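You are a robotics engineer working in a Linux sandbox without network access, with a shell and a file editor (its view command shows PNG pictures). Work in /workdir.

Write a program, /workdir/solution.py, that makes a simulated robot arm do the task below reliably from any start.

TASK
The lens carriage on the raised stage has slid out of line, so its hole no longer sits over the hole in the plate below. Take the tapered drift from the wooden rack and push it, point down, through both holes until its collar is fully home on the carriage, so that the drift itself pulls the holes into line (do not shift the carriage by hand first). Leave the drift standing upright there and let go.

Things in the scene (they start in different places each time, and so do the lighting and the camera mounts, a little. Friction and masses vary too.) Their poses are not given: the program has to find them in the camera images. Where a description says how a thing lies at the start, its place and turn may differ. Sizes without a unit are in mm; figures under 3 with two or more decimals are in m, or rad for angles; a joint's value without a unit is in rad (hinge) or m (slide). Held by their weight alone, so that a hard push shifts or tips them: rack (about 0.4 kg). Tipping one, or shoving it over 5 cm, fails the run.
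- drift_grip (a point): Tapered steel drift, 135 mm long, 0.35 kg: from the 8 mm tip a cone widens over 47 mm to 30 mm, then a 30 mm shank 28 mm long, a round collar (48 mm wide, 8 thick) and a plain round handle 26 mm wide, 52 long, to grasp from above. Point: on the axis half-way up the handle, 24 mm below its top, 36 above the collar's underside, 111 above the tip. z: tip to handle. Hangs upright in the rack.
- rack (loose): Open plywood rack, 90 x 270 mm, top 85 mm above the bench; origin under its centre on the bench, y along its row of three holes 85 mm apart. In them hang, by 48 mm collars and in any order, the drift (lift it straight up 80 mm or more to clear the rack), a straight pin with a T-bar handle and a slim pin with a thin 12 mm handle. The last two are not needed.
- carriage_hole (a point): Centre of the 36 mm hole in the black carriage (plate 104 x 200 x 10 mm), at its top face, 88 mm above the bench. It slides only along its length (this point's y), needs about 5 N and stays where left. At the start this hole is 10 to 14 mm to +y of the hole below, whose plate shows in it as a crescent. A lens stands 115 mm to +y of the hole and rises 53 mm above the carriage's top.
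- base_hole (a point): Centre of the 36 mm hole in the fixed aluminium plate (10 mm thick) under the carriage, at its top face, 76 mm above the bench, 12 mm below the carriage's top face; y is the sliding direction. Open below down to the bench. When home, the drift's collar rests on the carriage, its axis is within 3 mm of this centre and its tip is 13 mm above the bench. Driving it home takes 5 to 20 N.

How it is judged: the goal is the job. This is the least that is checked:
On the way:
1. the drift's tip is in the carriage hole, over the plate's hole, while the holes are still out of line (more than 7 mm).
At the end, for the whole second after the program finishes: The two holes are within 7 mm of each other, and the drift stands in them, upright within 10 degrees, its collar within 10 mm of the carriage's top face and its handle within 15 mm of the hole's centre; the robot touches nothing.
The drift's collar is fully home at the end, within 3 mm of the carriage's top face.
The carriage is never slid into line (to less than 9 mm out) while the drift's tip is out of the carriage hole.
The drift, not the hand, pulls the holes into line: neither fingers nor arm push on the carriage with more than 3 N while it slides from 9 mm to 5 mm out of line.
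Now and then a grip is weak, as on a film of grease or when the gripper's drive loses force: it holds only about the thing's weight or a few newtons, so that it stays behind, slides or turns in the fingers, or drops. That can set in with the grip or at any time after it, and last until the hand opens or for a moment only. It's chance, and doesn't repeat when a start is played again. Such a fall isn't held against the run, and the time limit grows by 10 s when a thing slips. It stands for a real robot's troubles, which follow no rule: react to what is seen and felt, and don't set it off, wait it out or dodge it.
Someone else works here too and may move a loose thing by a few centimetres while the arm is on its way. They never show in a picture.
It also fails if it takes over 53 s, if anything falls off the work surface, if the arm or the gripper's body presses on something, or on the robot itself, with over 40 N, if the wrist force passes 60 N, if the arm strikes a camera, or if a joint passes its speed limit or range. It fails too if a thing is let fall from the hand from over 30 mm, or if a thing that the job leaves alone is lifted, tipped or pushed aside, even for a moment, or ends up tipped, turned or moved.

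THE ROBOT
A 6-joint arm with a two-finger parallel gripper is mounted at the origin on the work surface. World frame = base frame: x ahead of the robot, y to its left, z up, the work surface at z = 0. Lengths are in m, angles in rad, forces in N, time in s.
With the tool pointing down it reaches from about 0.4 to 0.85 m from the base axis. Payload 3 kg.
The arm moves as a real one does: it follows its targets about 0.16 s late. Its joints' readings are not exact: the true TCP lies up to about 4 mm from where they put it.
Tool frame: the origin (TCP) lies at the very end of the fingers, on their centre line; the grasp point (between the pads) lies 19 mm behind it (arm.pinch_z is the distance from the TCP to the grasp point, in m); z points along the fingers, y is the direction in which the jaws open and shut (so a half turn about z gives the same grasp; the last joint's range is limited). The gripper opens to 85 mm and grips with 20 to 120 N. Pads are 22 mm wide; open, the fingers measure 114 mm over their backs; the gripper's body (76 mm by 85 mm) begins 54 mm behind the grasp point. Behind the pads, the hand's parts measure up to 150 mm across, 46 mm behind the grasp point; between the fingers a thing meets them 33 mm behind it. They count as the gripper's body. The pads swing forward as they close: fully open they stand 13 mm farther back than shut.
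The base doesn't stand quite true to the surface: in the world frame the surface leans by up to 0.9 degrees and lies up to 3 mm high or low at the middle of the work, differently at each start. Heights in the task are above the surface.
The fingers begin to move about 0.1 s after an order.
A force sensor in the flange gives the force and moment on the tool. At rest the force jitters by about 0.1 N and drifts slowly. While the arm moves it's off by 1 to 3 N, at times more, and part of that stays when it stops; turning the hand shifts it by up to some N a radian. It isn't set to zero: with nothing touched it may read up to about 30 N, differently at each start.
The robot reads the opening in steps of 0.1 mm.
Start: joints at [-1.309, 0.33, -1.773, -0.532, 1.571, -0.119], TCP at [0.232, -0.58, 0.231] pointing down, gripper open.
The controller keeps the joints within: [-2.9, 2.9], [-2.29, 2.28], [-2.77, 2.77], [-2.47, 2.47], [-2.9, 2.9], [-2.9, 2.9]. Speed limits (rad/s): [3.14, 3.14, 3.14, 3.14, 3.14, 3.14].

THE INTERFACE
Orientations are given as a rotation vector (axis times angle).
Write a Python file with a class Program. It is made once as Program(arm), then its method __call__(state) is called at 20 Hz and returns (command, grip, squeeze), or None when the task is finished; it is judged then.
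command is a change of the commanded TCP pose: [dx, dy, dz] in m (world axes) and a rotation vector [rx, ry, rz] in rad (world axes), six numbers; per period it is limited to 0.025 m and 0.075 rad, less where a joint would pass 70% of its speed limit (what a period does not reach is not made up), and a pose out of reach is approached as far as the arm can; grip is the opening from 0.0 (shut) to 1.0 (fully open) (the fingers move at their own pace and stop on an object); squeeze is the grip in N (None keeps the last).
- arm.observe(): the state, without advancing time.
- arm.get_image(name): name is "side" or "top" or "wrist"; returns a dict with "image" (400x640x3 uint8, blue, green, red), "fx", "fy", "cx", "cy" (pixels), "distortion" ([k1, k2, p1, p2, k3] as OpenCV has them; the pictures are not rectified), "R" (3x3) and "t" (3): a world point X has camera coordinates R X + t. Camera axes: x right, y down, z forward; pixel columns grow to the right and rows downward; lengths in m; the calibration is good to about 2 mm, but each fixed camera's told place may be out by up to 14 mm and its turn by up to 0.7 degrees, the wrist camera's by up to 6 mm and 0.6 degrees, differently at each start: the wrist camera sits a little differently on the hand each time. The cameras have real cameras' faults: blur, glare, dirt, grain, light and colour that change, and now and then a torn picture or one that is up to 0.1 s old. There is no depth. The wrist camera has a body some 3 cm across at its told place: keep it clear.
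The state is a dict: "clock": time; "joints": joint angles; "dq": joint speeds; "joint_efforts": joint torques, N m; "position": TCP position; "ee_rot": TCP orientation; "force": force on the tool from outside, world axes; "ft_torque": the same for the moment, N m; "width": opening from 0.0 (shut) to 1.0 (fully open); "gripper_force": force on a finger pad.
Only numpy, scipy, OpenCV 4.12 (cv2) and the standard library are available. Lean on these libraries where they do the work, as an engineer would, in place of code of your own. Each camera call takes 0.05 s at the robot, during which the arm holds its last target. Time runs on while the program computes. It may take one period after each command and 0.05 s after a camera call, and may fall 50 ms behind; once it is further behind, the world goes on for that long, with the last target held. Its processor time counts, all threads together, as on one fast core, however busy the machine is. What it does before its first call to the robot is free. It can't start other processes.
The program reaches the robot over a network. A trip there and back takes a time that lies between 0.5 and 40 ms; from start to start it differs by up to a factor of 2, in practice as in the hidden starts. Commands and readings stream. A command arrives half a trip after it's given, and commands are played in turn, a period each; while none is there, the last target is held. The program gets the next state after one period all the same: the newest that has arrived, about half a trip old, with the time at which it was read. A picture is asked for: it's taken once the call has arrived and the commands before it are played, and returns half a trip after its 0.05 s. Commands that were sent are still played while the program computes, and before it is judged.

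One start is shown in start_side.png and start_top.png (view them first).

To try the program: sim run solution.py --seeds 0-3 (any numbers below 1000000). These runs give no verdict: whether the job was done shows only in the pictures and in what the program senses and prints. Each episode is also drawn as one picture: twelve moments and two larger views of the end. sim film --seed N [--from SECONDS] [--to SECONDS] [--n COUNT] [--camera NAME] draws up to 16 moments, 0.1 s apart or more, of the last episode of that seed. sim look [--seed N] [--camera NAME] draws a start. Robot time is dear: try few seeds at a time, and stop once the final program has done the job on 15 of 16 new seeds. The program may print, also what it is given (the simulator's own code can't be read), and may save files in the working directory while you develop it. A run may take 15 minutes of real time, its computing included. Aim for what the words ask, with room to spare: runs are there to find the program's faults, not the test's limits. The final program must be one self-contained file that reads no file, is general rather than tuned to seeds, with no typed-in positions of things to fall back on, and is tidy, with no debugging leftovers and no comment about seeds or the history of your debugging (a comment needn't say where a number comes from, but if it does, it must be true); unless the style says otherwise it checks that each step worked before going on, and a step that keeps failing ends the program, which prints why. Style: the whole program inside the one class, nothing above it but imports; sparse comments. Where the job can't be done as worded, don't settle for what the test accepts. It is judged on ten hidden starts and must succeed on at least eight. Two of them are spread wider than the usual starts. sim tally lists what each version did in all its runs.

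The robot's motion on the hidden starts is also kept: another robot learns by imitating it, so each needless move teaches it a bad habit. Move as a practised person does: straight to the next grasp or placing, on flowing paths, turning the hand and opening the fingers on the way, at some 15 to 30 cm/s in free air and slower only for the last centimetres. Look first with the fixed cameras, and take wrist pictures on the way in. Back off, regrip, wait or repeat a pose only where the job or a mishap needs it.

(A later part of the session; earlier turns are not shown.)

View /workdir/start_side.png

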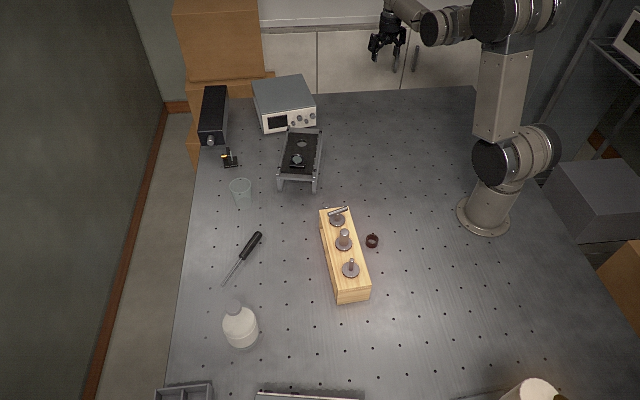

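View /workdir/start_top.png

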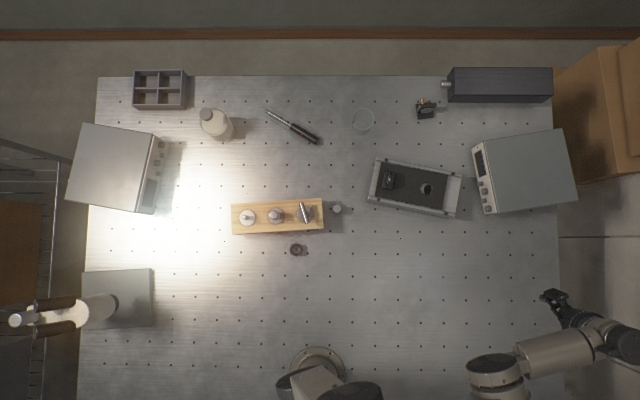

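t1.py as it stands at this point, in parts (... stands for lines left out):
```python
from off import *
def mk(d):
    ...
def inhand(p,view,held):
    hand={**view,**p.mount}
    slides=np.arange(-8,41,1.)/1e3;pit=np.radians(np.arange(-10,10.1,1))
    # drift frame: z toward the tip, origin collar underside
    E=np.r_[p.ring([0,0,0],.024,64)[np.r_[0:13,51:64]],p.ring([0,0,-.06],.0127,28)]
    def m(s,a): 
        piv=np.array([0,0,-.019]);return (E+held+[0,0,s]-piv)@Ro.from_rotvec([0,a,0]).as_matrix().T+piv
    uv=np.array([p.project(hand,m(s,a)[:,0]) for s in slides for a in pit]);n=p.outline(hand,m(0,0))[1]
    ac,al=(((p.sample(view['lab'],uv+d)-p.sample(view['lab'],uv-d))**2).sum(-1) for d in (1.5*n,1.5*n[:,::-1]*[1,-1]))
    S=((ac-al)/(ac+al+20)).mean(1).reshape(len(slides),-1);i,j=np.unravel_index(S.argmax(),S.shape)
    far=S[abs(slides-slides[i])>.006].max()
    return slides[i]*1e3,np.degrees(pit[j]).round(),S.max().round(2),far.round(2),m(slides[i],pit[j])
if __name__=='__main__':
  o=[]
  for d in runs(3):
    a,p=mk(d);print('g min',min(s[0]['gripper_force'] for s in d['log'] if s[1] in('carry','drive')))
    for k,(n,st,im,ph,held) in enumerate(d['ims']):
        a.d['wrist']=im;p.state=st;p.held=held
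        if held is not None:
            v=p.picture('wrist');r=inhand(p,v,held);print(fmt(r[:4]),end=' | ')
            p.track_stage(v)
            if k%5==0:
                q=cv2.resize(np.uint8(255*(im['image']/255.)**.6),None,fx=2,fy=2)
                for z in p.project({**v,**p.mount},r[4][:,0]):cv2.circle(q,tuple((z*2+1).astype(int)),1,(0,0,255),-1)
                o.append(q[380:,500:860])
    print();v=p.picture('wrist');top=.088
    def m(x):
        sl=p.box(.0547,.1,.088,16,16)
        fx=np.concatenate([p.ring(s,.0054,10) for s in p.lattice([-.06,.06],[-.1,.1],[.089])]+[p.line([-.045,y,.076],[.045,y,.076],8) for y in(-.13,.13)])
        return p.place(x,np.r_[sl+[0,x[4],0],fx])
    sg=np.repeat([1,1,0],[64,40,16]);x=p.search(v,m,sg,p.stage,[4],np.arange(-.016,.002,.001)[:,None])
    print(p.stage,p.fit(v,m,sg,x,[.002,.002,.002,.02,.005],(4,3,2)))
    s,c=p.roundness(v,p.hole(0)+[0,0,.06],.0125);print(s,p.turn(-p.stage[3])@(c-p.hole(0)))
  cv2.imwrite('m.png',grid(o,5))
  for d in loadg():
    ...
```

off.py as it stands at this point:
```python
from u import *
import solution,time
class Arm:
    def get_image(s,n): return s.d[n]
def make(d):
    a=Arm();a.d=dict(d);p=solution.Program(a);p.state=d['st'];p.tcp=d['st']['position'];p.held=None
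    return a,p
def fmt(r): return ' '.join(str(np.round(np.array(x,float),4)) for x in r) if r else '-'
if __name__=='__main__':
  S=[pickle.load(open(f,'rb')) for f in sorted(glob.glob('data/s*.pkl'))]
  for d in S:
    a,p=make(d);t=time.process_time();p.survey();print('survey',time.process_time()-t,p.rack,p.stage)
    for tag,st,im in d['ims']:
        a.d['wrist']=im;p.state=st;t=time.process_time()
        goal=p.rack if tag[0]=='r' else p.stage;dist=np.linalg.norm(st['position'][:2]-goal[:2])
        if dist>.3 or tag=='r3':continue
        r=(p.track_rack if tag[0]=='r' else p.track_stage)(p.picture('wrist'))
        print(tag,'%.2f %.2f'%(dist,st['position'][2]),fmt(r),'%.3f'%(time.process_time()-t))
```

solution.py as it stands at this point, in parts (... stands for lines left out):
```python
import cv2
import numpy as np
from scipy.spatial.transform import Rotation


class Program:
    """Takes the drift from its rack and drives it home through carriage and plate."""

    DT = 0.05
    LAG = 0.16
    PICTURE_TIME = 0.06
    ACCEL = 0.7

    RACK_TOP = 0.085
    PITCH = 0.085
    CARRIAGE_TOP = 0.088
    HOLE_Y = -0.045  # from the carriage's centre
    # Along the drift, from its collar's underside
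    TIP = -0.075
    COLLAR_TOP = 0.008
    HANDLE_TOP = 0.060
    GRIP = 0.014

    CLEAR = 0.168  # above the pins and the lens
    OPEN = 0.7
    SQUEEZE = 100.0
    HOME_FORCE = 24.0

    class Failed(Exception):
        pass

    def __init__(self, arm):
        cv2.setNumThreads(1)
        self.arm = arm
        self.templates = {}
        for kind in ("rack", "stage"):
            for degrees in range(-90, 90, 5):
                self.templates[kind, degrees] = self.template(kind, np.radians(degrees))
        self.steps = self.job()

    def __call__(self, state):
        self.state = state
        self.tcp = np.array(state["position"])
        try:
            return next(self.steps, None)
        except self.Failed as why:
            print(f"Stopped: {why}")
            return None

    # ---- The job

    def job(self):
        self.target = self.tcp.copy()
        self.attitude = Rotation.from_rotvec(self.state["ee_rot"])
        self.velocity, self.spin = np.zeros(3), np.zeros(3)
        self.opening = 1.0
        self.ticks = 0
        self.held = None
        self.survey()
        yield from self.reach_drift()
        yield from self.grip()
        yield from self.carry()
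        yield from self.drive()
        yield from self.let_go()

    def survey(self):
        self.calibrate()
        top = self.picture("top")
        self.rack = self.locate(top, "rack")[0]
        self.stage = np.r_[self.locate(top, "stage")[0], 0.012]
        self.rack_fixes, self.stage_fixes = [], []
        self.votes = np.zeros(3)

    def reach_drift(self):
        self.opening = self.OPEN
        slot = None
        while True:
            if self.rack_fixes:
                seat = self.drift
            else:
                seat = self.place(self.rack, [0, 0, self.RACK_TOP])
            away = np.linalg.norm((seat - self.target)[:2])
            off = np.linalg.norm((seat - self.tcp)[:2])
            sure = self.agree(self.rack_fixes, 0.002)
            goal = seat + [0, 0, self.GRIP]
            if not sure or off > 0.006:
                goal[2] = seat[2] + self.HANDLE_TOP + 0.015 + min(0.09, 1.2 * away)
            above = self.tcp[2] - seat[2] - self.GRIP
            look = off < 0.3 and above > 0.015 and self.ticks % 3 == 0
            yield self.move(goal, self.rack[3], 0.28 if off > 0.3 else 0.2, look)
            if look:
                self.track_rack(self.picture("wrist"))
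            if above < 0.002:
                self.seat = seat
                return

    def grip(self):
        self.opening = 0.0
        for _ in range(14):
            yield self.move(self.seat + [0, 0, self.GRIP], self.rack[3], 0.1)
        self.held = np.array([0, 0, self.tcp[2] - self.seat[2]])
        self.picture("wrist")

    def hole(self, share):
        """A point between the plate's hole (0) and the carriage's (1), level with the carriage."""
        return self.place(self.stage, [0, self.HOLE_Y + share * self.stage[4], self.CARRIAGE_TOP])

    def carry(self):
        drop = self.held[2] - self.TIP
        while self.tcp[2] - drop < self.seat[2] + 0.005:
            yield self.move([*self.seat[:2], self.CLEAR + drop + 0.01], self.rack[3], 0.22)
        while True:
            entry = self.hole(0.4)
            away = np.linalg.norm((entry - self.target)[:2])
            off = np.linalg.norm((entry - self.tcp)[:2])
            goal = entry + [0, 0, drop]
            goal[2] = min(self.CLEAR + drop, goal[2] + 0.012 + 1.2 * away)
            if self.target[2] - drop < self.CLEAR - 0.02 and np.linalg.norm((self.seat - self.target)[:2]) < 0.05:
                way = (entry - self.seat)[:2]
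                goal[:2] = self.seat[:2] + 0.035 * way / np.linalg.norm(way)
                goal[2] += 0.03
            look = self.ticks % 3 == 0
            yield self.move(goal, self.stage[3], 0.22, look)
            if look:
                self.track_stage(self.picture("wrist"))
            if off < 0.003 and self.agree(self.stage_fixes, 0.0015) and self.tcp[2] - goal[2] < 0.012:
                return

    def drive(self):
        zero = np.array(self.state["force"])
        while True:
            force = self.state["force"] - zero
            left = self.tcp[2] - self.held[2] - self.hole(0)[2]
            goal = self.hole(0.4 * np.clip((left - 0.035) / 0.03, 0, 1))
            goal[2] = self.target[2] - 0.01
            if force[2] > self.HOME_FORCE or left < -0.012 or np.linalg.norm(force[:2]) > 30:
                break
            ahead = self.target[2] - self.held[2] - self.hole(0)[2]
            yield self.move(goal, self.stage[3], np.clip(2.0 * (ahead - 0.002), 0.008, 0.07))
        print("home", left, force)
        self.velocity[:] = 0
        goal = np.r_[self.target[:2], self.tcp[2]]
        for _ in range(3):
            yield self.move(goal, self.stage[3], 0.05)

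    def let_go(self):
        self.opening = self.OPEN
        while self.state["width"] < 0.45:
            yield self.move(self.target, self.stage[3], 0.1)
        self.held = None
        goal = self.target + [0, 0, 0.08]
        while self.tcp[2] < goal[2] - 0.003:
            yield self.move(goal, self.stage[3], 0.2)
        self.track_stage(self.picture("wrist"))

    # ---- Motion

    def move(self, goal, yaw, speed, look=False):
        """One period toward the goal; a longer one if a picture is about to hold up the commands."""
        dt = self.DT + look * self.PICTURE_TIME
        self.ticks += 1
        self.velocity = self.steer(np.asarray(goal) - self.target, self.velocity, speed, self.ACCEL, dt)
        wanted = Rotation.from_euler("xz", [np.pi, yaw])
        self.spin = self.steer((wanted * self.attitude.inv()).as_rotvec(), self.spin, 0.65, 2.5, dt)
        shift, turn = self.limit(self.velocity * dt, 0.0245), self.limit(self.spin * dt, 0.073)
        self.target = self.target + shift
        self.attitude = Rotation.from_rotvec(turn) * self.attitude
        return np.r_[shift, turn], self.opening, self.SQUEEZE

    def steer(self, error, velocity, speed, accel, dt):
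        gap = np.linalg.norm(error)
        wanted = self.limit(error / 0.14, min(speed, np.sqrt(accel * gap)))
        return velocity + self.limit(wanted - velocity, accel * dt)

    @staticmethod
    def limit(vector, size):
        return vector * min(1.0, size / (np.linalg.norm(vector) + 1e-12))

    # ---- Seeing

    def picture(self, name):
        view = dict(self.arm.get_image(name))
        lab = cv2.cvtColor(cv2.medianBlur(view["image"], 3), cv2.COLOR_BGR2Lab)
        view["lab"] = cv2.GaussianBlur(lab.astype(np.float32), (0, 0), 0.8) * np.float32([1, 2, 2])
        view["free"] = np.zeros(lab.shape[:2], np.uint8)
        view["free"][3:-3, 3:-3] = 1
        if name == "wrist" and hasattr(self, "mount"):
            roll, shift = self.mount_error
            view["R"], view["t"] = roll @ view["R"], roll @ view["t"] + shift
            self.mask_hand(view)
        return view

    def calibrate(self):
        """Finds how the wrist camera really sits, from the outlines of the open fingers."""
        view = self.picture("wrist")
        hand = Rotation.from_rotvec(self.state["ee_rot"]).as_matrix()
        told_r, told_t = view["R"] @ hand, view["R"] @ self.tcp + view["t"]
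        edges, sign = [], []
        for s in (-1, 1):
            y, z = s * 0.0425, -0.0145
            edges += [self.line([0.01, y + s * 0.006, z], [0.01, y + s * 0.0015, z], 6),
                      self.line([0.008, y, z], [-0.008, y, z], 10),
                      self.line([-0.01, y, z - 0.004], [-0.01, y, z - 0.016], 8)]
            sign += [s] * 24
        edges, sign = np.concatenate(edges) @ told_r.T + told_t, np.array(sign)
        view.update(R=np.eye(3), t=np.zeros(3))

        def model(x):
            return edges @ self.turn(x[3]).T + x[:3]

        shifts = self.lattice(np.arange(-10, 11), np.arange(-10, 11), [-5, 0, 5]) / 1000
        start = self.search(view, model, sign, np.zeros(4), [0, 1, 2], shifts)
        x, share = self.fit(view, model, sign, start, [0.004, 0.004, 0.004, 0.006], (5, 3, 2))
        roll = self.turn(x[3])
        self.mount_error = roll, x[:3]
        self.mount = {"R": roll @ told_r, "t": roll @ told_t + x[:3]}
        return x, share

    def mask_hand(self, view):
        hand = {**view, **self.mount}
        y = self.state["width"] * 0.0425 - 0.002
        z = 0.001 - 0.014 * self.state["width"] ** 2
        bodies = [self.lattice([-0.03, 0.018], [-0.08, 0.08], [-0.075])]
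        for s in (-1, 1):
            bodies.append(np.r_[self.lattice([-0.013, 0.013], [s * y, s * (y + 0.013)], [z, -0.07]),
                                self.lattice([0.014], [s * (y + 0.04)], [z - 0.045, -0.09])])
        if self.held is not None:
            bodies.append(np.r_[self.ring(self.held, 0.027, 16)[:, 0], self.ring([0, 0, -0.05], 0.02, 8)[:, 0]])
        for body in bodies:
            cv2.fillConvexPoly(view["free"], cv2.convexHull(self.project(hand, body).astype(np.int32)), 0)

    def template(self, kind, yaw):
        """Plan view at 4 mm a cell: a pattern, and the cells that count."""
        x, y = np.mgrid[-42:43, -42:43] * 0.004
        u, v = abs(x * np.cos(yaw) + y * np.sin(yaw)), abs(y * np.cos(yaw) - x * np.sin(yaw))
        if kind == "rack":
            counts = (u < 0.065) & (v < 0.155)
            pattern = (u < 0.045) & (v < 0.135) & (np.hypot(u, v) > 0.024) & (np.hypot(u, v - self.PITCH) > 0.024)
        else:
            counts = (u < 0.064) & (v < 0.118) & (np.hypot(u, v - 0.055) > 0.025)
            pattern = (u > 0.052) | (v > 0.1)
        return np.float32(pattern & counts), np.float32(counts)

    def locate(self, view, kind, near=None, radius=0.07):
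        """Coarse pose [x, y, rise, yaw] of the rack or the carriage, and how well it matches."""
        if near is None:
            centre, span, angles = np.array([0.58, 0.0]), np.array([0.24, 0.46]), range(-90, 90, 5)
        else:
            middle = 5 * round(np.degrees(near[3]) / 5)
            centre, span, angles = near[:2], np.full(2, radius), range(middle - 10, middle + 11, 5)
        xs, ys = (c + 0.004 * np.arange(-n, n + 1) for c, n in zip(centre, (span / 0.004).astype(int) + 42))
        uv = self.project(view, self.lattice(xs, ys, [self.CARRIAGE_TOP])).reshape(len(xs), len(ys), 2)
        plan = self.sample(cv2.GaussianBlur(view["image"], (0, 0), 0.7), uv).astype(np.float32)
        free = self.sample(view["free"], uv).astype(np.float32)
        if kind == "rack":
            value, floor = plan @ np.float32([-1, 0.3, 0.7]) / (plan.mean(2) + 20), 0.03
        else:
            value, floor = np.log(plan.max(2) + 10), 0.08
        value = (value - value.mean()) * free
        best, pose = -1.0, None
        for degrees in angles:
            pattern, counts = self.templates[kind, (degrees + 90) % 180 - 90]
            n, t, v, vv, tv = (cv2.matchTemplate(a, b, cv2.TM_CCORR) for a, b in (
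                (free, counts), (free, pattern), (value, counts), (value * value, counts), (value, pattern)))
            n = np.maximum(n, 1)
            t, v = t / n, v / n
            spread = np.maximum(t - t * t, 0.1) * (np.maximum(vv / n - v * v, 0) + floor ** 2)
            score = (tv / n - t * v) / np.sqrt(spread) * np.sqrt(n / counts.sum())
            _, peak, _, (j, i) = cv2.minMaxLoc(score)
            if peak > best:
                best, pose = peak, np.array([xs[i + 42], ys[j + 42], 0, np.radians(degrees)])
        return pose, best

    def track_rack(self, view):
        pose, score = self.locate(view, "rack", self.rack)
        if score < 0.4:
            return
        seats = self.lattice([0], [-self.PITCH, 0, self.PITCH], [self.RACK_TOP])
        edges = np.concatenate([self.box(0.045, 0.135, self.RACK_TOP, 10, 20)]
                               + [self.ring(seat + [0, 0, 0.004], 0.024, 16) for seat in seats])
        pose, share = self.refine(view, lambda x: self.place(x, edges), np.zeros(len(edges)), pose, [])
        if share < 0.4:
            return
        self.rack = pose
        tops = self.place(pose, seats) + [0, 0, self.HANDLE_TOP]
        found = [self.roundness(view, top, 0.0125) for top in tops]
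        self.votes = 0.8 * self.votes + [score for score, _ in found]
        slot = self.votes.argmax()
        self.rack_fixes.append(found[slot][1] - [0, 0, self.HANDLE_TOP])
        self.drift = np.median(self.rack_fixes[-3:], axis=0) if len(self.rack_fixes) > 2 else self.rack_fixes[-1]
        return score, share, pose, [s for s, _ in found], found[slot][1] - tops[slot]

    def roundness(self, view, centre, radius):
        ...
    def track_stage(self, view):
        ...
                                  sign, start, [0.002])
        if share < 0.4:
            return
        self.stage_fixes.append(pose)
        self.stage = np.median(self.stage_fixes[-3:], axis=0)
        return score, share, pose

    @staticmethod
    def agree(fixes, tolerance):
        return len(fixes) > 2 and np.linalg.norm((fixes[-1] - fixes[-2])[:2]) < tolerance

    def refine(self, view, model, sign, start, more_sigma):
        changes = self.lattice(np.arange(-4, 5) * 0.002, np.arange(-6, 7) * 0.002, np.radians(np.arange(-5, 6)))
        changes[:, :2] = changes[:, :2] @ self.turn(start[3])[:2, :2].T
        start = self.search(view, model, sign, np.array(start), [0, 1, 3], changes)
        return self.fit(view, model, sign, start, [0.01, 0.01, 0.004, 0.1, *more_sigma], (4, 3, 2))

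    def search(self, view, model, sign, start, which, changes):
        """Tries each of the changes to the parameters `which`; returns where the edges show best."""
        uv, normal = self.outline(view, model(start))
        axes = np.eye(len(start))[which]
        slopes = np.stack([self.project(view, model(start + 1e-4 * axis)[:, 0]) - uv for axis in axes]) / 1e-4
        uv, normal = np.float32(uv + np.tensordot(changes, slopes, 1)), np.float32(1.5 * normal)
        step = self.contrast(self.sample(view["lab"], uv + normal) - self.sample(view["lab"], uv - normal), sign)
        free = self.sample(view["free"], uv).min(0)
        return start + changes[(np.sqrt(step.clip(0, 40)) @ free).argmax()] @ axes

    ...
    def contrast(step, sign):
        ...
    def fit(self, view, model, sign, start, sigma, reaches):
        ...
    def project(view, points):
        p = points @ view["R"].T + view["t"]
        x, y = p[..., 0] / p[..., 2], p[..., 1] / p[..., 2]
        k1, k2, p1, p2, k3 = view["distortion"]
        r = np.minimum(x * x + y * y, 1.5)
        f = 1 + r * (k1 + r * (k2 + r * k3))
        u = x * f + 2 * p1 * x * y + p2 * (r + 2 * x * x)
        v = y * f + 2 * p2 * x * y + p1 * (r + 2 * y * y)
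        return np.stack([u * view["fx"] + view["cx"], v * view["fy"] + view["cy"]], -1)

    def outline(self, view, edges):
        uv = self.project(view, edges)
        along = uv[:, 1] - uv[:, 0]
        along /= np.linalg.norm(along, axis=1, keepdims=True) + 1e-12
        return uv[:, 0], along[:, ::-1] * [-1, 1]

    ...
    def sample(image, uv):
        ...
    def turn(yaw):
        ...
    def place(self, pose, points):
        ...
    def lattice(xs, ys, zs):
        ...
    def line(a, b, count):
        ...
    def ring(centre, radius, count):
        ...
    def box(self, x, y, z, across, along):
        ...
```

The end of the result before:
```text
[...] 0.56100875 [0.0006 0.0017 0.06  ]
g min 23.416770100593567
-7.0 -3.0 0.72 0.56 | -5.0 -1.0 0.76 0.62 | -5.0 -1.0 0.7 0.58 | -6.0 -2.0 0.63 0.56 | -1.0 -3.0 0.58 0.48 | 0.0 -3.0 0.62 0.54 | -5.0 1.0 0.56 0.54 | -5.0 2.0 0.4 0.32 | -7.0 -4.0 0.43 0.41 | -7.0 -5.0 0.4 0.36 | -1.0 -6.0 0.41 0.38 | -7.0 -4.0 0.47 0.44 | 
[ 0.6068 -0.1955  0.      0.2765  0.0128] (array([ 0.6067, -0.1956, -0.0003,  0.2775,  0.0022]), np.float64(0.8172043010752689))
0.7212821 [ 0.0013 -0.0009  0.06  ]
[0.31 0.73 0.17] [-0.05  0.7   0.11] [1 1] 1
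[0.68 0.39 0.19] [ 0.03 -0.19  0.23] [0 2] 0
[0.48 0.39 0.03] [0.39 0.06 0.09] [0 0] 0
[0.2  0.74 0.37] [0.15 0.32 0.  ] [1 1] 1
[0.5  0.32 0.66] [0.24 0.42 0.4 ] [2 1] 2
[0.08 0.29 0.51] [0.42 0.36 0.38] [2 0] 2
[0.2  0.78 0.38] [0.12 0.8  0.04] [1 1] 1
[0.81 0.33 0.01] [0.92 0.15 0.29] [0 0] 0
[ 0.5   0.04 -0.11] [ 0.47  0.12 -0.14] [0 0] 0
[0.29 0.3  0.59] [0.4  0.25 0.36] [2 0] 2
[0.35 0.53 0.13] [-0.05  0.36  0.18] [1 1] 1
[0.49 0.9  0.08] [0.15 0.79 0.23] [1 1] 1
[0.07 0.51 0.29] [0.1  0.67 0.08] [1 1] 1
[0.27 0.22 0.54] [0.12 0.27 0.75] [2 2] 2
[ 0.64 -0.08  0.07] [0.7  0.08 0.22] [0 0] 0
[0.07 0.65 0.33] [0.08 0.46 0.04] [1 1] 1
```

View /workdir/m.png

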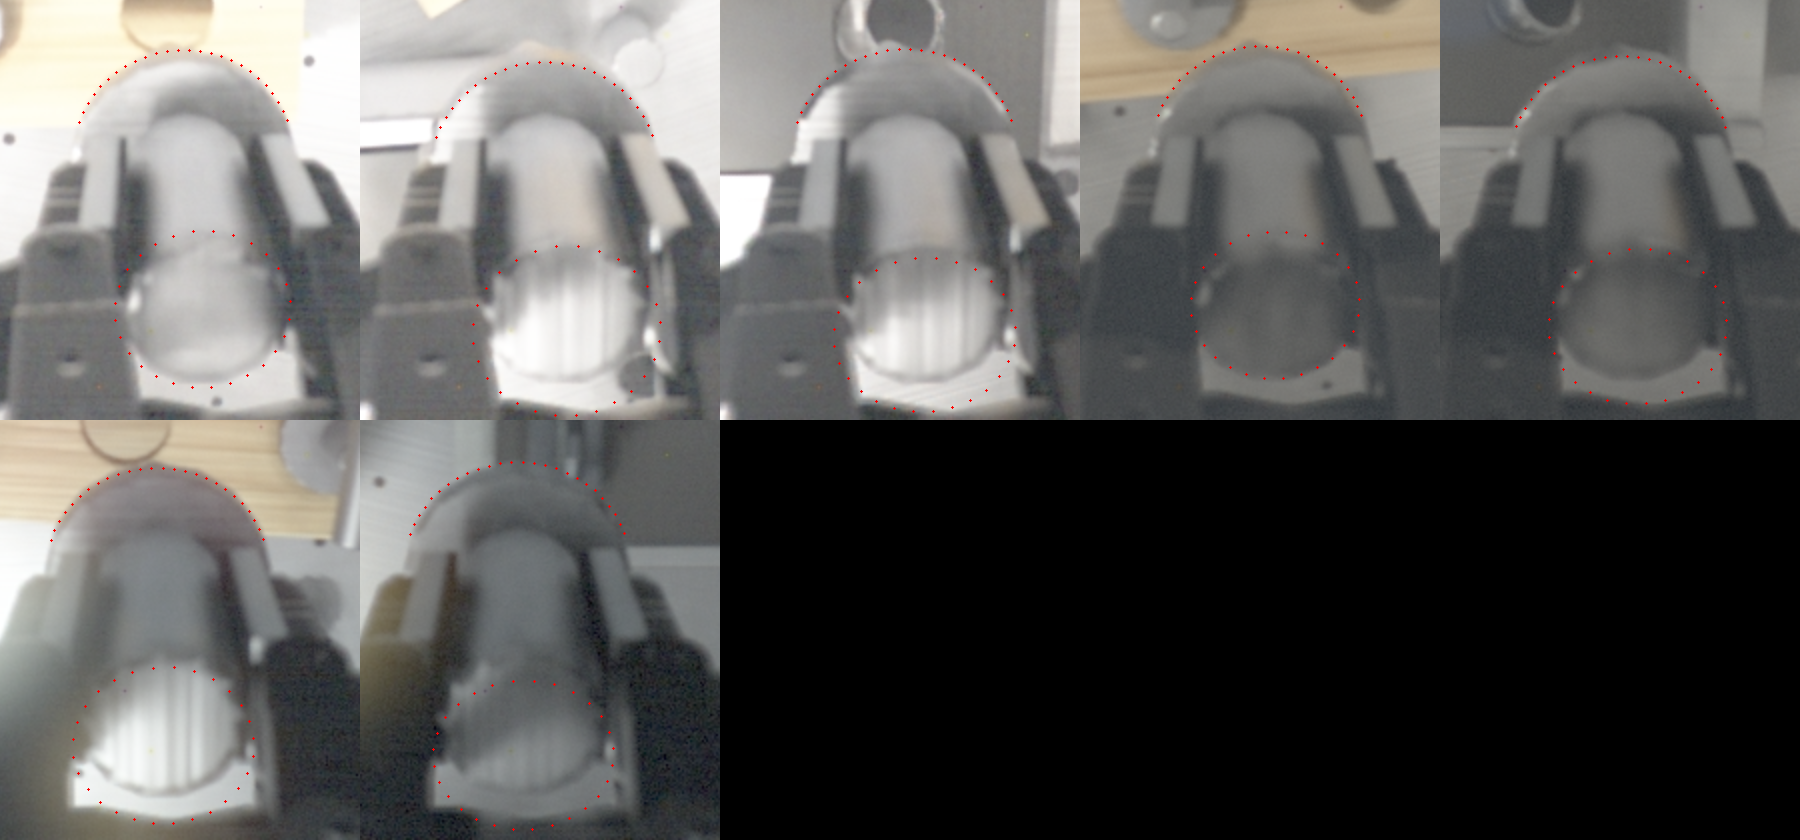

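```bash
cd /workdir; export OMP_NUM_THREADS=1 OPENBLAS_NUM_THREADS=1; python3 - <<'E'
s=open('t1.py').read()
s=s.replace("p.ring([0,0,-.06],.0127,28)]","p.ring([0,0,-.06],.0113,28),p.ring([0,0,-.008],.0128,32)[np.r_[0:6,26:32]]]").replace("[0,0,0],.024,64","[0,0,-.002],.0237,64")
s=s[:s.index("  for d in loadg()")]
open('t1.py','w').write(s)
E
python3 t1.py
```

View /workdir/m.png

```text
g min 97.52483367919922
-1.0 -4.0 0.71 0.55 | -1.0 -4.0 0.69 0.56 | 0.0 -2.0 0.68 0.57 | -1.0 -1.0 0.68 0.51 | -5.0 3.0 0.67 0.59 | -3.0 -5.0 0.62 0.39 | -3.0 -5.0 0.67 0.47 | -2.0 -4.0 0.7 0.48 | -3.0 -5.0 0.75 0.5 | -3.0 -5.0 0.74 0.44 | -3.0 -5.0 0.64 0.42 | -3.0 -5.0 0.62 0.38 | -5.0 3.0 0.59 0.46 | 
[ 0.5166  0.1673  0.0043 -0.2841  0.0102] (array([ 0.5169,  0.1671,  0.0046, -0.2832,  0.0041]), np.float64(0.7592592592592593))
0.70640516 [0.0007 0.0012 0.06  ]
g min 97.4646520614624
-2.0 -4.0 0.61 0.47 | -2.0 -1.0 0.59 0.4 | 0.0 2.0 0.61 0.54 | -5.0 3.0 0.58 0.46 | 0.0 2.0 0.55 0.46 | 0.0 2.0 0.56 0.5 | -5.0 4.0 0.52 0.44 | -7.0 1.0 0.53 0.48 | -7.0 1.0 0.61 0.52 | -6.0 2.0 0.61 0.44 | -2.0 -3.0 0.58 0.39 | 
[ 0.6126  0.2203  0.0032 -0.24    0.0113] (array([ 0.6127,  0.2207,  0.0031, -0.2379,  0.0045]), np.float64(0.780952380952381))
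0.56100875 [0.0006 0.0017 0.06  ]
g min 23.416770100593567
-3.0 -4.0 0.71 0.44 | -2.0 -2.0 0.75 0.4 | -2.0 -2.0 0.75 0.41 | -2.0 -2.0 0.69 0.42 | -2.0 -3.0 0.64 0.37 | -2.0 -2.0 0.64 0.4 | -5.0 3.0 0.58 0.54 | -5.0 3.0 0.46 0.37 | -3.0 -5.0 0.47 0.35 | -3.0 -4.0 0.49 0.34 | -2.0 -4.0 0.51 0.34 | -3.0 -5.0 0.57 0.39 | 
[ 0.6068 -0.1955  0.      0.2765  0.0128] (array([ 0.6067, -0.1956, -0.0003,  0.2775,  0.0022]), np.float64(0.8172043010752689))
0.7212821 [ 0.0013 -0.0009  0.06  ]
```

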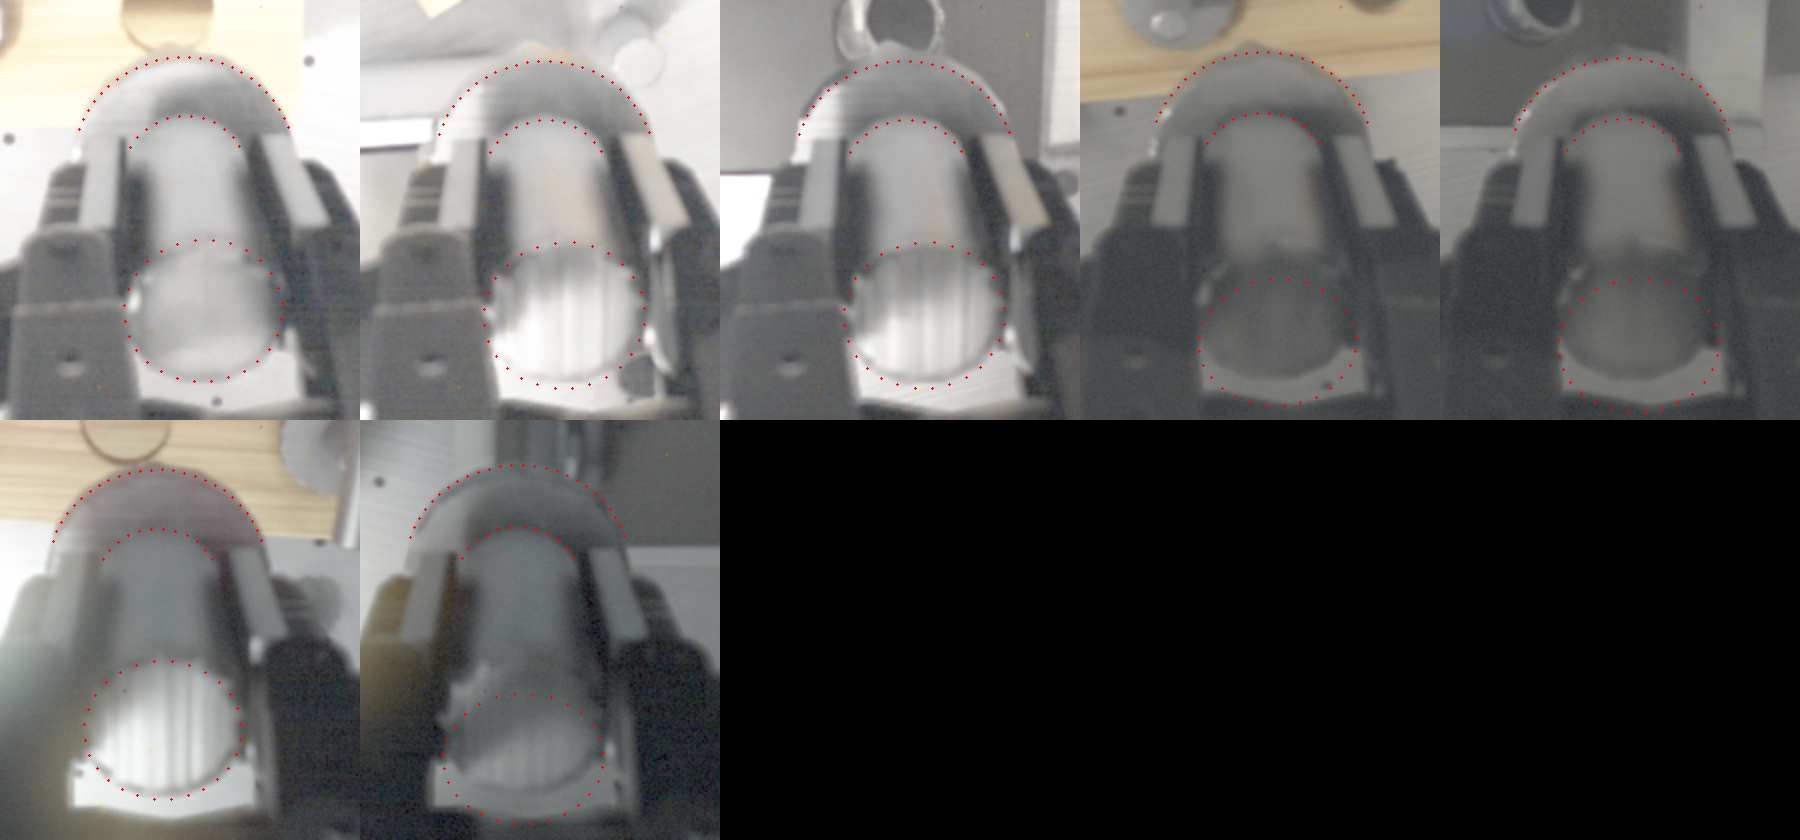

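```bash
cd /workdir; cat > edit.py <<'E'
s=open('solution.py').read()
tail=s[s.index("    # ---- Motion"):]
head='''import cv2
import numpy as np
from scipy.spatial.transform import Rotation


class Program:
    """Takes the drift from its rack and drives it home through carriage and plate.

    The rack's and the stage's poses are [x, y, rise, yaw]; the stage's also holds how far the
    carriage is out of line. The drift is placed by the centre of its collar's underside.
    """

    DT = 0.05
    PICTURE_TIME = 0.06
    ACCEL = 0.8
    UP = np.array([0.0, 0.0, 1.0])

    RACK_TOP = 0.085
    PITCH = 0.085
    CARRIAGE_TOP = 0.088
    HOLE_Y = -0.045  # from the carriage's centre
    CLEAR = 0.168  # above the pins and the lens

    # Along the drift, from its collar's underside
    TIP = -0.075
    HANDLE_TOP = 0.060
    GRIP = 0.014

    OPEN = 0.65
    SQUEEZE = 100.0
    HOME_FORCE = 24.0

    class Failed(Exception):
        pass

    class Mishap(Exception):
        pass

    def __init__(self, arm):
        cv2.setNumThreads(1)
        self.arm = arm
        self.templates = {(kind, degrees): self.template(kind, np.radians(degrees))
                          for kind in ("rack", "stage") for degrees in range(-90, 90, 5)}
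        self.velocity, self.spin = np.zeros(3), np.zeros(3)
        self.opening = 1.0
        self.ticks = 0
        self.mount = None
        self.held = None  # the drift's place in the tool frame
        self.rack_fixes, self.stage_fixes, self.slides = [], [], []
        self.steps = self.job()

    def __call__(self, state):
        self.state = state
        self.tcp = np.array(state["position"])
        self.hand = Rotation.from_rotvec(state["ee_rot"])
        try:
            return next(self.steps, None)
        except self.Failed as why:
            print(f"Stopped: {why}")
            return None

    # ---- The job

    def job(self):
        self.target, self.attitude = self.tcp.copy(), self.hand
        self.survey()
        fetch = self.take_from_rack
        for _ in range(5):
            try:
                yield from fetch()
                yield from self.drive()
                yield from self.let_go()
                return
            except self.Mishap as why:
                print(f"Mishap: {why}")
                fetch = self.recover
        raise self.Failed("too many mishaps")

    def survey(self):
        for _ in range(4):
            if self.calibrate():
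                break
        else:
            raise self.Failed("the wrist camera does not show the fingers")
        best = {"rack": (None, 0.0), "stage": (None, 0.0)}
        for name in ("top", "side", "top", "side"):
            view = self.picture(name)
            for kind in best:
                if best[kind][1] < 0.62:
                    best[kind] = max(best[kind], (*self.locate(view, kind), view), key=lambda found: found[1])
            if min(found[1] for found in best.values()) >= 0.62:
                break
        for kind, found in best.items():
            if found[1] < 0.4:
                raise self.Failed(f"the {kind} is not to be seen")
        self.stage = np.r_[best["stage"][0], 0.012]
        self.rack, _, view = best["rack"]
        self.rack = self.fit_rack(view, self.rack)[0] * [1, 1, 0, 1]
        self.votes = np.array([self.roundness(view, seat)[0] for seat in self.seats()])
        self.seat = self.seats()[self.votes.argmax()]

    def take_from_rack(self):
        for _ in range(4):
            yield from self.reach_rack()
            if (yield from self.grip(self.seat, self.attitude)) and (yield from self.lift()):
                yield from self.carry()
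                return
            print("Mishap: poor grip at the rack")
            yield from self.release()
        raise self.Failed("the drift cannot be held")

    def reach_rack(self):
        self.opening = self.OPEN
        deadline, zero = self.state["clock"] + 10, self.state["force"][2]
        while self.state["clock"] < deadline:
            away, off = self.spacing(self.seat, self.target), self.spacing(self.seat, self.tcp)
            above = self.tcp[2] - self.seat[2]
            sure = self.agree(self.rack_fixes, self.seat, 0.004) and self.votes.max() > 0.6
            goal = self.seat + self.GRIP * self.UP
            if not sure or off > 0.007:
                goal[2] = self.seat[2] + self.HANDLE_TOP + 0.02 + min(0.09, 1.2 * away)
            elif above < self.GRIP + 0.01:
                return
            if above > self.HANDLE_TOP + 0.015:
                zero = self.state["force"][2]
            elif self.state["force"][2] - zero > 10:
                self.rack_fixes.clear()
                yield self.back_off()
            look = off < 0.28 and (above > 0.045 or not sure) and self.ticks % 3 == 0
            yield self.move(goal, self.upright(self.rack[3]), 0.29 if off > 0.28 else 0.22, look)
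            if look:
                self.track_rack(self.picture("wrist"))
        raise self.Failed("the drift is not to be found in the rack")

    def grip(self, drift, attitude):
        """Shuts the fingers on the handle; true if they hold it firmly."""
        self.opening = 0.0
        goal = drift - attitude.apply([0, 0, self.GRIP])
        for _ in range(16):
            yield self.move(goal, attitude, 0.1)
            if self.firm():
                break
        self.held = self.hand.inv().apply(drift - self.tcp) * [1, 0, 1]
        self.slides.clear()
        return self.firm() and 0.02 < self.gap() < 0.029

    def lift(self):
        """Draws the drift out of the rack; if it slips, sets it back and returns false."""
        goal = np.r_[self.target[:2], self.CLEAR + self.held[2] - self.TIP + 0.02]
        bottom = self.target.copy()
        while self.tip()[2] < self.seat[2] - 0.005:
            if not self.firm() or self.slide() > 0.006:
                break
            look = self.ticks % 4 == 0 and self.tcp[2] > bottom[2] + 0.01
            yield self.move(goal, self.attitude, 0.22, look)
            if look:
                self.track_slide(self.picture("wrist"))
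        else:
            return True
        zero = self.state["force"][2]
        while self.gap() > 0.015 and self.tcp[2] > bottom[2] + self.slide() + 0.003:
            if self.state["force"][2] - zero > 10:
                break
            yield self.move(bottom, self.attitude, np.clip(2 * (self.target[2] - bottom[2] - self.slide()), 0.03, 0.15))
        yield self.back_off()
        return False

    def carry(self):
        deadline = self.state["clock"] + 10
        while self.state["clock"] < deadline:
            self.check_hold()
            entry, tip = self.hole(0.35), self.tip()
            ahead = tip + self.target - self.tcp
            goal = entry.copy()
            goal[2] = min(self.CLEAR, entry[2] + 0.012 + 1.3 * self.spacing(entry, ahead))
            if tip[2] < self.CLEAR - 0.035 and self.spacing(entry, tip) > 0.07:
                goal = tip + self.limit(entry - tip, 0.025)
                goal[2] = self.CLEAR + 0.03
            sure = self.agree(self.stage_fixes, self.stage, 0.002)
            if sure and self.spacing(entry, tip) < 0.004 and tip[2] < entry[2] + 0.03:
                return
            look = self.ticks % 3 == 0
            yield self.move_tip(goal, 0.25, look)
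            if look:
                view = self.picture("wrist")
                self.track_slide(view)
                self.track_stage(view)
        raise self.Failed("the carriage's hole is not to be found")

    def drive(self):
        """Goes in through the holes' overlap, then down the plate's hole until the collar bears."""
        zero = np.array(self.state["force"])
        deadline, pressing, give = self.state["clock"] + 8, False, np.zeros(3)
        while True:
            self.check_hold()
            force = self.state["force"] - zero
            left = self.tip()[2] - self.TIP - self.hole(0)[2]
            if force[2] > self.HOME_FORCE or left < -0.012 - self.slide():
                break
            if force[2] > 12 and left > 0.06 or np.hypot(*force[:2]) > 30 or self.state["clock"] > deadline:
                yield self.back_off()
                raise self.Mishap("the drift does not go in")
            if force[2] > 8 and not pressing and self.velocity[2] < -0.025:
                yield self.back_off()
            pressing = force[2] > (4 if pressing else 8)
            speed = np.clip(3 * (left + self.target[2] - self.tcp[2] - 0.001), 0.016, 0.08)
            if pressing:
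                speed = 0.0006 * (self.HOME_FORCE + 6 - force[2])
            side = force * [1, 1, 0]
            give += 0.001 * self.DT * (side - self.limit(side, 12))
            goal = self.hole(np.interp(left, [0.03, 0.065], [-0.1, 0.35])) + give
            goal[2] = self.tip()[2] + self.target[2] - self.tcp[2] - 0.14 * speed
            yield self.move_tip(goal, 0.1)
        self.left = left
        yield self.back_off()

    def let_go(self):
        yield from self.release()
        goal = self.target + self.attitude.apply([0, 0, -0.085])
        for _ in range(40):
            yield self.move(goal, self.attitude, 0.22)
            if np.linalg.norm(goal - self.tcp) < 0.006:
                break
        self.picture("wrist")
        print("left", self.left)

    def recover(self):
        yield from self.release()
        goal = self.target + [0, 0, 0.05]
        for _ in range(30):
            yield self.move(goal, self.attitude, 0.22)
        for name in ("wrist", "top", "side"):
            self.picture(name)
        raise self.Failed("lost")

    def release(self):
        self.opening = self.OPEN
        for _ in range(20):
            if self.gap() > 0.033:
                break
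            yield self.move(self.target, self.attitude, 0.1)
        self.held = None

    # ---- What is known

    def gap(self):
        return 0.085 * self.state["width"]

    def firm(self):
        return self.state["gripper_force"] > 0.6 * self.SQUEEZE and self.gap() > 0.015

    def check_hold(self):
        if self.gap() < 0.015:
            raise self.Mishap("the drift has left the hand")

    def slide(self):
        """How far the drift has slid down in the fingers, going by the last two pictures."""
        return min(self.slides[-2:]) if len(self.slides) > 1 else 0.0

    def tip(self):
        return self.tcp + self.hand.apply(self.held) + (self.TIP - self.slide()) * self.UP

    def seats(self):
        return self.place(self.rack, self.lattice([0], [-self.PITCH, 0, self.PITCH], [self.RACK_TOP]))

    def hole(self, share):
        """A point between the plate's hole (0) and the carriage's (1), level with the carriage."""
        return self.place(self.stage, [0, self.HOLE_Y + share * self.stage[4], self.CARRIAGE_TOP])

    def agree(self, fixes, estimate, tolerance):
        return len(fixes) > 2 and sum(self.spacing(fix, estimate) < tolerance for fix in fixes[-3:]) > 1 \\
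            and self.spacing(fixes[-1], estimate) < 0.01

'''
s=head+tail
def rep(a,b):
    global s
    assert s.count(a)==1,a
    s=s.replace(a,b)
def between(a,b,new):
    global s
    i=s.index(a);j=s.index(b,i);s=s[:i]+new+s[j:]
rep("def move(self, goal, yaw, speed","def move(self, goal, attitude, speed")
rep('''        wanted = Rotation.from_euler("xz", [np.pi, yaw])
''','')
rep("(wanted * self.attitude.inv())","(attitude * self.attitude.inv())")
rep("    def steer(",'''    def move_tip(self, goal, speed, look=False):
        offset = self.tip() - self.tcp
        return self.move(goal - offset, self.upright(self.stage[3]), speed, look)

    def back_off(self):
        """Stops where the arm is, taking back the way that it has not yet made."""
        shift = self.limit(self.UP * (self.tcp - self.target), 0.0245)
        self.target, self.velocity = self.target + shift, np.zeros(3)
        return np.r_[shift, 0, 0, 0], self.opening, self.SQUEEZE

    @staticmethod
    def upright(yaw):
        return Rotation.from_euler("xz", [np.pi, (yaw + np.pi / 2) % np.pi - np.pi / 2])

    def steer(''')
rep('hasattr(self, "mount")','self.mount')
rep('hand = Rotation.from_rotvec(self.state["ee_rot"]).as_matrix()\n        told_r, told_t = view["R"] @ hand,','told_r, told_t = view["R"] @ self.hand.as_matrix(),')
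rep('''        roll = self.turn(x[3])
''','''        if share < 0.6:
            return False
        roll = self.turn(x[3])
''')
rep("        return x, share\n","        return True\n")
between("    def track_rack","    def refine",'''    def fit_rack(self, view, pose):
        edges = np.concatenate([self.box(0.045, 0.135, self.RACK_TOP, 10, 20)] + [
            self.ring([0, y, self.RACK_TOP + 0.004], 0.024, 16) for y in (-self.PITCH, 0, self.PITCH)])
        return self.refine(view, lambda x: self.place(x, edges), np.zeros(len(edges)), pose)

    def track_rack(self, view):
        pose, score = self.locate(view, "rack", self.rack, 0.08)
        if score < 0.5:
            return
        pose, share = self.fit_rack(view, pose)
        if share < 0.5 or abs(pose[2]) > 0.015:
            return
        self.rack = pose
        scores, places = zip(*(self.roundness(view, seat) for seat in self.seats()))
        slot = self.votes.argmax()
        self.votes = 0.8 * self.votes + scores
        if self.votes.argmax() != slot:
            self.rack_fixes.clear()
        self.rack_fixes.append(places[self.votes.argmax()])
        self.seat = np.r_[np.median(self.rack_fixes[-3:], axis=0)[:2], np.median(self.rack_fixes[-5:], axis=0)[2]]

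    def roundness(self, view, seat):
        """How well the top of the drift's handle shows over a seat, and the place that suits it."""
        places = seat + self.lattice(np.arange(-6, 7), np.arange(-6, 7), [0]) * 0.0005
        scores = self.match(view, self.ring([0, 0, self.HANDLE_TOP], 0.0123, 32) + places[:, None, None])
        return scores.max(), places[scores.argmax()]

    def track_slide(self, view):
        edges = np.r_[self.ring([0, 0, -0.002], 0.0237, 48)[np.r_[-10:10]],
                      self.ring([0, 0, -0.008], 0.0128, 32)[np.r_[-6:6]],
                      self.ring([0, 0, -self.HANDLE_TOP], 0.0115, 28)]
        changes = self.lattice(np.arange(-2, 3), [0], np.arange(-2, 40)) / 1000
        hand = {**view, **self.mount, "free": np.ones_like(view["free"])}
        scores = self.match(hand, edges + (self.held + changes)[:, None, None])
        slid = scores.max() > max(0.4, scores[changes[:, 2] < 0.003].max() + 0.1)
        self.slides.append(changes[scores.argmax(), 2] if slid else 0.0)
        return scores.max(), scores[changes[:, 2] < 0.003].max(), changes[scores.argmax()] * 1000

    def track_stage(self, view):
        pose, score = self.locate(view, "stage", self.stage, 0.05)
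        if score < 0.55:
            return
        for yaw in (pose[3], pose[3] + np.pi):
            start = np.r_[self.place([*pose[:3], yaw], [0, -0.012, 0]), yaw, 0.012]
            found, share = self.refine(view, *self.stage_model(), start, [0.002])
            if share > 0.6 and 0.006 < found[4] < 0.018:
                self.stage_fixes.append(found)
                self.stage = np.median(self.stage_fixes[-5:], axis=0)
                return score, share, found

    def stage_model(self):
        top = self.CARRIAGE_TOP
        sliding = np.r_[self.box(0.0547, 0.1, top, 16, 16), self.ring([0, self.HOLE_Y, top], 0.018, 20)]
        screws = [self.ring(centre, 0.0054, 10) for centre in self.lattice([-0.06, 0.06], [-0.1, 0.1], [0.089])]
        ends = [self.line([-0.045, y, 0.076], [0.045, y, 0.076], 8) for y in (-0.13, 0.13)]
        fixed = np.concatenate(screws + ends)
        return lambda x: self.place(x, np.r_[sliding + [0, x[4], 0], fixed]), np.repeat([1, 0, 1, 0], [64, 20, 40, 16])

    def match(self, view, candidates):
        """For each set of edges, how well the picture's edges run along them (at most 1)."""
        uv, normal = self.outline(view, candidates)
        across, along = (self.contrast(self.sample(view["lab"], uv + d) - self.sample(view["lab"], uv - d), 0) ** 2
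                         for d in (normal, normal[..., ::-1] * [1, -1]))
        worth = (across - along) / (across + along + 25) * (0.8 + 0.2 * across / (across + 400))
        return (self.sample(view["free"], uv) * worth).mean(1)

''')
rep("start, more_sigma):","start, more_sigma=()):")
rep('''        along = uv[:, 1] - uv[:, 0]
        along /= np.linalg.norm(along, axis=1, keepdims=True) + 1e-12
        return uv[:, 0], along[:, ::-1] * [-1, 1]''','''        along = uv[..., 1, :] - uv[..., 0, :]
        along /= np.linalg.norm(along, axis=-1, keepdims=True) + 1e-12
        return uv[..., 0, :], along[..., ::-1] * [-1, 1]''')
rep('''    @staticmethod
    def turn(''','''    @staticmethod
    def spacing(a, b):
        return np.hypot(a[0] - b[0], a[1] - b[1])

    @staticmethod
    def turn(''')
rep('''p = points @ view["R"].T + view["t"]''','''p = cv2.transform(points.reshape(-1, 1, 3), np.c_[view["R"], view["t"]]).reshape(points.shape)''')
rep("np.tensordot(changes, slopes, 1)",'np.einsum("ck,kpi->cpi", changes, slopes)')
rep("(np.sqrt(step.clip(0, 40)) @ free).argmax()","(np.sqrt(step.clip(0, 40)) * free).sum(1).argmax()")
open('solution.py','w').write(s)
E
python3 edit.py; sed -i "s/a=Arm();a.d=dict(d);/a=Arm();a.d=dict(d);a.d.setdefault('side',a.d['top']);/; s/p.held=None$/p.hand=Ro.from_rotvec(d['st']['ee_rot'])/" off.py
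cat > replay.py <<'E'
from off import *
import sys
def mk(d):
    I=d['ims'];a,p=make(dict(st=I[0][1],wrist=I[0][2],top=[i for i in I if i[0]=='top'][0][2]));p.survey();return a,p
def replay(d):
    a,p=mk(d);print(p.rack,p.stage,p.votes)
    for n,st,im,ph,held in d['ims'][2:]:
        if n!='wrist':continue
        a.d['wrist']=im;p.state=st;p.held=held;t=time.process_time();v=p.picture('wrist')
        if 'reach' in ph.split('/')[-1]: n=len(p.rack_fixes);p.track_rack(v);r=(p.rack,p.votes,p.rack_fixes[-1]) if len(p.rack_fixes)!=n else None
        elif held is not None: r=p.track_slide(v)+(p.track_stage(v) or ())
        else: r=None
        print('%.2f'%st['clock'],ph[-6:],fmt(r),'%.3f'%(time.process_time()-t))
if __name__=='__main__':
    for d in ([run(i) for i in sys.argv[1:]] or runs(3)):replay(d)
E
python3 replay.py
```

```text
[ 0.6731 -0.0816  0.      0.2008] [ 0.528   0.18    0.     -0.3491  0.012 ] [0.6292 0.3559 0.1669]
2.05 _drift - 0.033
2.27 _drift - 0.034
2.48 _drift [ 0.6631 -0.0829  0.0063  0.2205] [0.6034 0.3837 0.1336] [ 0.6812 -0.1674  0.0913] 0.057
2.70 _drift [ 0.6641 -0.0829  0.0042  0.2229] [1.0929 0.4635 0.2447] [ 0.6829 -0.1658  0.0892] 0.054
2.92 _drift [ 0.6644 -0.0835  0.0033  0.2221] [1.4557 0.6369 0.4383] [ 0.6821 -0.1674  0.0883] 0.056
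3.13 _drift [ 0.6645 -0.0836  0.0029  0.2236] [1.8698 0.8143 0.4335] [ 0.6828 -0.1675  0.0879] 0.053
3.35 _drift [ 0.6647 -0.0839  0.004   0.2263] [2.233  0.9567 0.3936] [ 0.6833 -0.1672  0.089 ] 0.055
3.57 _drift [ 0.6646 -0.084   0.0043  0.2251] [2.5065 0.885  0.5323] [ 0.6835 -0.1674  0.0893] 0.060
3.78 _drift [ 0.6647 -0.0843  0.0048  0.2271] [2.668  0.7528 0.5812] [ 0.6838 -0.1676  0.0898] 0.070
4.00 _drift [ 0.6644 -0.0846  0.004   0.2252] [2.8472 0.6769 0.565 ] [ 0.6844 -0.1689  0.089 ] 0.080
4.22 _drift - 0.043
4.42 _drift - 0.045
5.53 grip 0.5633 0.5633 [-2.  0.  2.] 0.047
6.49 carry 0.5735 0.5735 [-2.  0.  2.] 0.047
6.70 carry 0.5991 0.5991 [-2.  0.  2.] 0.048
6.91 carry 0.5835 0.5835 [-2.  0.  2.] 0.047
7.12 carry 0.5472 0.5472 [-2.  0.  2.] 0.046
7.33 carry 0.4758 0.4758 [-2.  0. -2.] 0.048
7.53 carry 0.5347 0.5347 [-2.  0. -2.] 0.046
7.74 carry 0.5594 0.5594 [-2.  0. -2.] 0.046
7.95 carry 0.5837 0.5837 [-2.  0. -2.] 0.047
8.16 carry 0.5414 0.5414 [-2.  0. -2.] 0.5606 0.7526 [ 0.5164  0.1671  0.004  -0.2831  0.0101] 0.074
8.37 carry 0.4561 0.4561 [-2.  0. -2.] 0.6129 0.781 [ 0.5165  0.1672  0.0042 -0.2835  0.0103] 0.074
8.57 carry 0.4446 0.4446 [-2.  0. -2.] 0.6067 0.8131 [ 0.5166  0.1673  0.0043 -0.2847  0.0102] 0.072
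8.79 carry 0.4244 0.4231 [-2.  0.  5.] 0.5603 0.787 [ 0.5167  0.1673  0.0047 -0.2841  0.0101] 0.079
12.96 let_go - 0.011
[ 0.5842 -0.1082  0.     -0.1646] [ 0.628   0.236   0.     -0.2618  0.012 ] [0.2114 0.6701 0.334 ]
1.86 _drift [ 0.5705 -0.1109 -0.001  -0.1586] [0.387  0.5361 0.2672] [ 0.5675 -0.1139  0.084 ] 0.073
2.08 _drift [ 0.5708 -0.1124  0.001  -0.1567] [0.4069 1.174  0.2137] [ 0.5693 -0.1149  0.086 ] 0.072
2.29 _drift [ 0.5712 -0.113   0.0021 -0.155 ] [0.4339 1.6818 0.2543] [ 0.5702 -0.1155  0.0871] 0.073
2.51 _drift [ 0.5715 -0.1133 -0.0002 -0.1546] [0.3467 2.0049 0.3308] [ 0.571  -0.1133  0.0848] 0.064
2.73 _drift [ 0.5721 -0.1134  0.0002 -0.1544] [0.3702 2.1458 0.5807] [ 0.5711 -0.1139  0.0852] 0.067
2.94 _drift [ 0.5726 -0.1137  0.0003 -0.153 ] [0.31   2.244  0.6226] [ 0.5716 -0.1137  0.0853] 0.071
3.16 _drift [ 0.5728 -0.1137 -0.0002 -0.1525] [0.285  2.3904 0.6385] [ 0.5728 -0.1147  0.0848] 0.057
3.37 _drift [ 0.573  -0.1134 -0.0003 -0.1525] [0.4226 2.6018 0.6549] [ 0.573  -0.1144  0.0847] 0.066
3.58 _drift [ 0.5735 -0.1133 -0.0004 -0.1579] [0.4147 2.7786 0.753 ] [ 0.5735 -0.1143  0.0846] 0.057
3.78 _drift [ 0.5732 -0.1131 -0.0004 -0.1565] [0.3448 2.9118 0.6932] [ 0.5732 -0.1141  0.0846] 0.059
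4.94 grip 0.4195 0.4195 [-2.  0.  1.] 0.040
5.85 carry 0.4339 0.4339 [ 1.  0. -1.] 0.039
6.06 carry 0.4385 0.4385 [ 1.  0. -2.] 0.032
6.27 carry 0.4081 0.4081 [ 1.  0. -2.] 0.033
6.47 carry 0.3837 0.3837 [ 1.  0. -1.] 0.096
6.68 carry 0.385 0.385 [ 1.  0. -2.] 0.5536 0.7 [ 0.6103  0.2192  0.0018 -0.2353  0.0137] 0.055
6.90 carry 0.3924 0.3924 [-2.  0.  1.] 0.5759 0.6535 [ 0.6108  0.22    0.0008 -0.2375  0.0129] 0.062
7.12 carry 0.3949 0.3949 [-2.  0.  1.] 0.6173 0.6555 [ 0.6117  0.2199  0.002  -0.2376  0.0122] 0.078
7.33 carry 0.4579 0.4579 [-2.  0.  1.] 0.6349 0.6723 [ 0.6121  0.22    0.0024 -0.2374  0.0121] 0.054
7.55 carry 0.4276 0.4276 [-2.  0.  1.] 0.6212 0.7455 [ 0.6125  0.2203  0.0033 -0.2399  0.0113] 0.055
7.77 carry 0.4405 0.4405 [-2.  0.  1.] 0.604 0.7037 [ 0.6127  0.2207  0.0032 -0.2414  0.0111] 0.067
12.33 let_go - 0.009
[ 0.521   0.1493  0.     -0.1098] [ 0.592  -0.16    0.      0.2618  0.012 ] [0.312  0.7018 0.1864]
2.48 _drift - 0.038
2.70 _drift [ 0.5317  0.1303  0.0038 -0.1049] [0.3713 0.9052 0.1492] [0.5317 0.1273 0.0888] 0.077
2.92 _drift [ 0.5324  0.1303  0.004  -0.1046] [0.3037 1.4825 0.1193] [0.5334 0.1278 0.089 ] 0.055
3.13 _drift [ 0.5327  0.1302  0.0031 -0.104 ] [0.3945 1.9054 0.1436] [0.5332 0.1292 0.0881] 0.052
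3.35 _drift [ 0.5333  0.1298  0.0015 -0.1037] [0.3579 2.1571 0.2401] [0.5348 0.1298 0.0865] 0.058
3.57 _drift [ 0.5336  0.1296  0.0013 -0.105 ] [0.2306 2.345  0.4157] [0.5351 0.1306 0.0863] 0.064
3.78 _drift [ 0.5338  0.1292  0.001  -0.1052] [0.2145 2.52   0.3532] [0.5338 0.1287 0.086 ] 0.079
4.00 _drift [ 0.5341  0.129   0.0008 -0.1038] [0.2835 2.6656 0.3865] [0.5346 0.129  0.0858] 0.056
4.22 _drift [ 0.5343  0.1289  0.0009 -0.1048] [0.5518 2.7633 0.5972] [0.5353 0.1294 0.0859] 0.058
4.43 _drift [ 0.5345  0.1291  0.0006 -0.103 ] [0.5557 2.7612 0.6541] [0.5355 0.1291 0.0856] 0.057
4.65 _drift [ 0.5343  0.1289  0.0005 -0.1032] [0.4594 2.6332 0.6107] [0.5353 0.1289 0.0855] 0.072
5.72 grip 0.536 0.536 [-2.  0.  2.] 0.044
6.58 carry 0.6011 0.6011 [-2.  0.  2.] 0.048
6.80 carry 0.5852 0.5852 [ 0.  0. -1.] 0.036
7.02 carry 0.5256 0.5256 [-2.  0.  2.] 0.081
7.23 carry 0.4698 0.4698 [-2.  0.  2.] 0.6787 0.7143 [ 0.6104 -0.193   0.0036  0.2748  0.016 ] 0.059
7.45 carry 0.4788 0.4788 [-2.  0.  2.] 0.7202 0.8617 [ 0.6099 -0.1939  0.0026  0.2758  0.015 ] 0.065
7.67 carry 0.4011 0.4011 [0. 0. 2.] 0.7424 0.8727 [ 0.6092 -0.1949  0.0007  0.2757  0.0135] 0.068
7.88 carry 0.2869 0.2869 [0. 0. 2.] 0.7277 0.8261 [ 0.6084 -0.1951 -0.0001  0.2716  0.0127] 0.078
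8.10 carry 0.3031 0.3031 [-2.  0. -2.] 0.7379 0.8667 [ 0.6079 -0.1951  0.0001  0.2747  0.0125] 0.056
8.32 carry 0.3085 0.3085 [-2.  0. -2.] 0.6856 0.8385 [ 0.6071 -0.1954  0.0002  0.2762  0.0126] 0.058
8.53 carry 0.3089 0.3089 [-2.  0.  2.] 0.6611 0.8403 [ 0.6067 -0.1955  0.0001  0.2768  0.0128] 0.057
8.75 carry 0.3199 0.3199 [-2.  0. -2.] 0.6492 0.8037 [ 0.6067 -0.1955  0.0001  0.2775  0.0128] 0.056
13.37 let_go - 0.008
```

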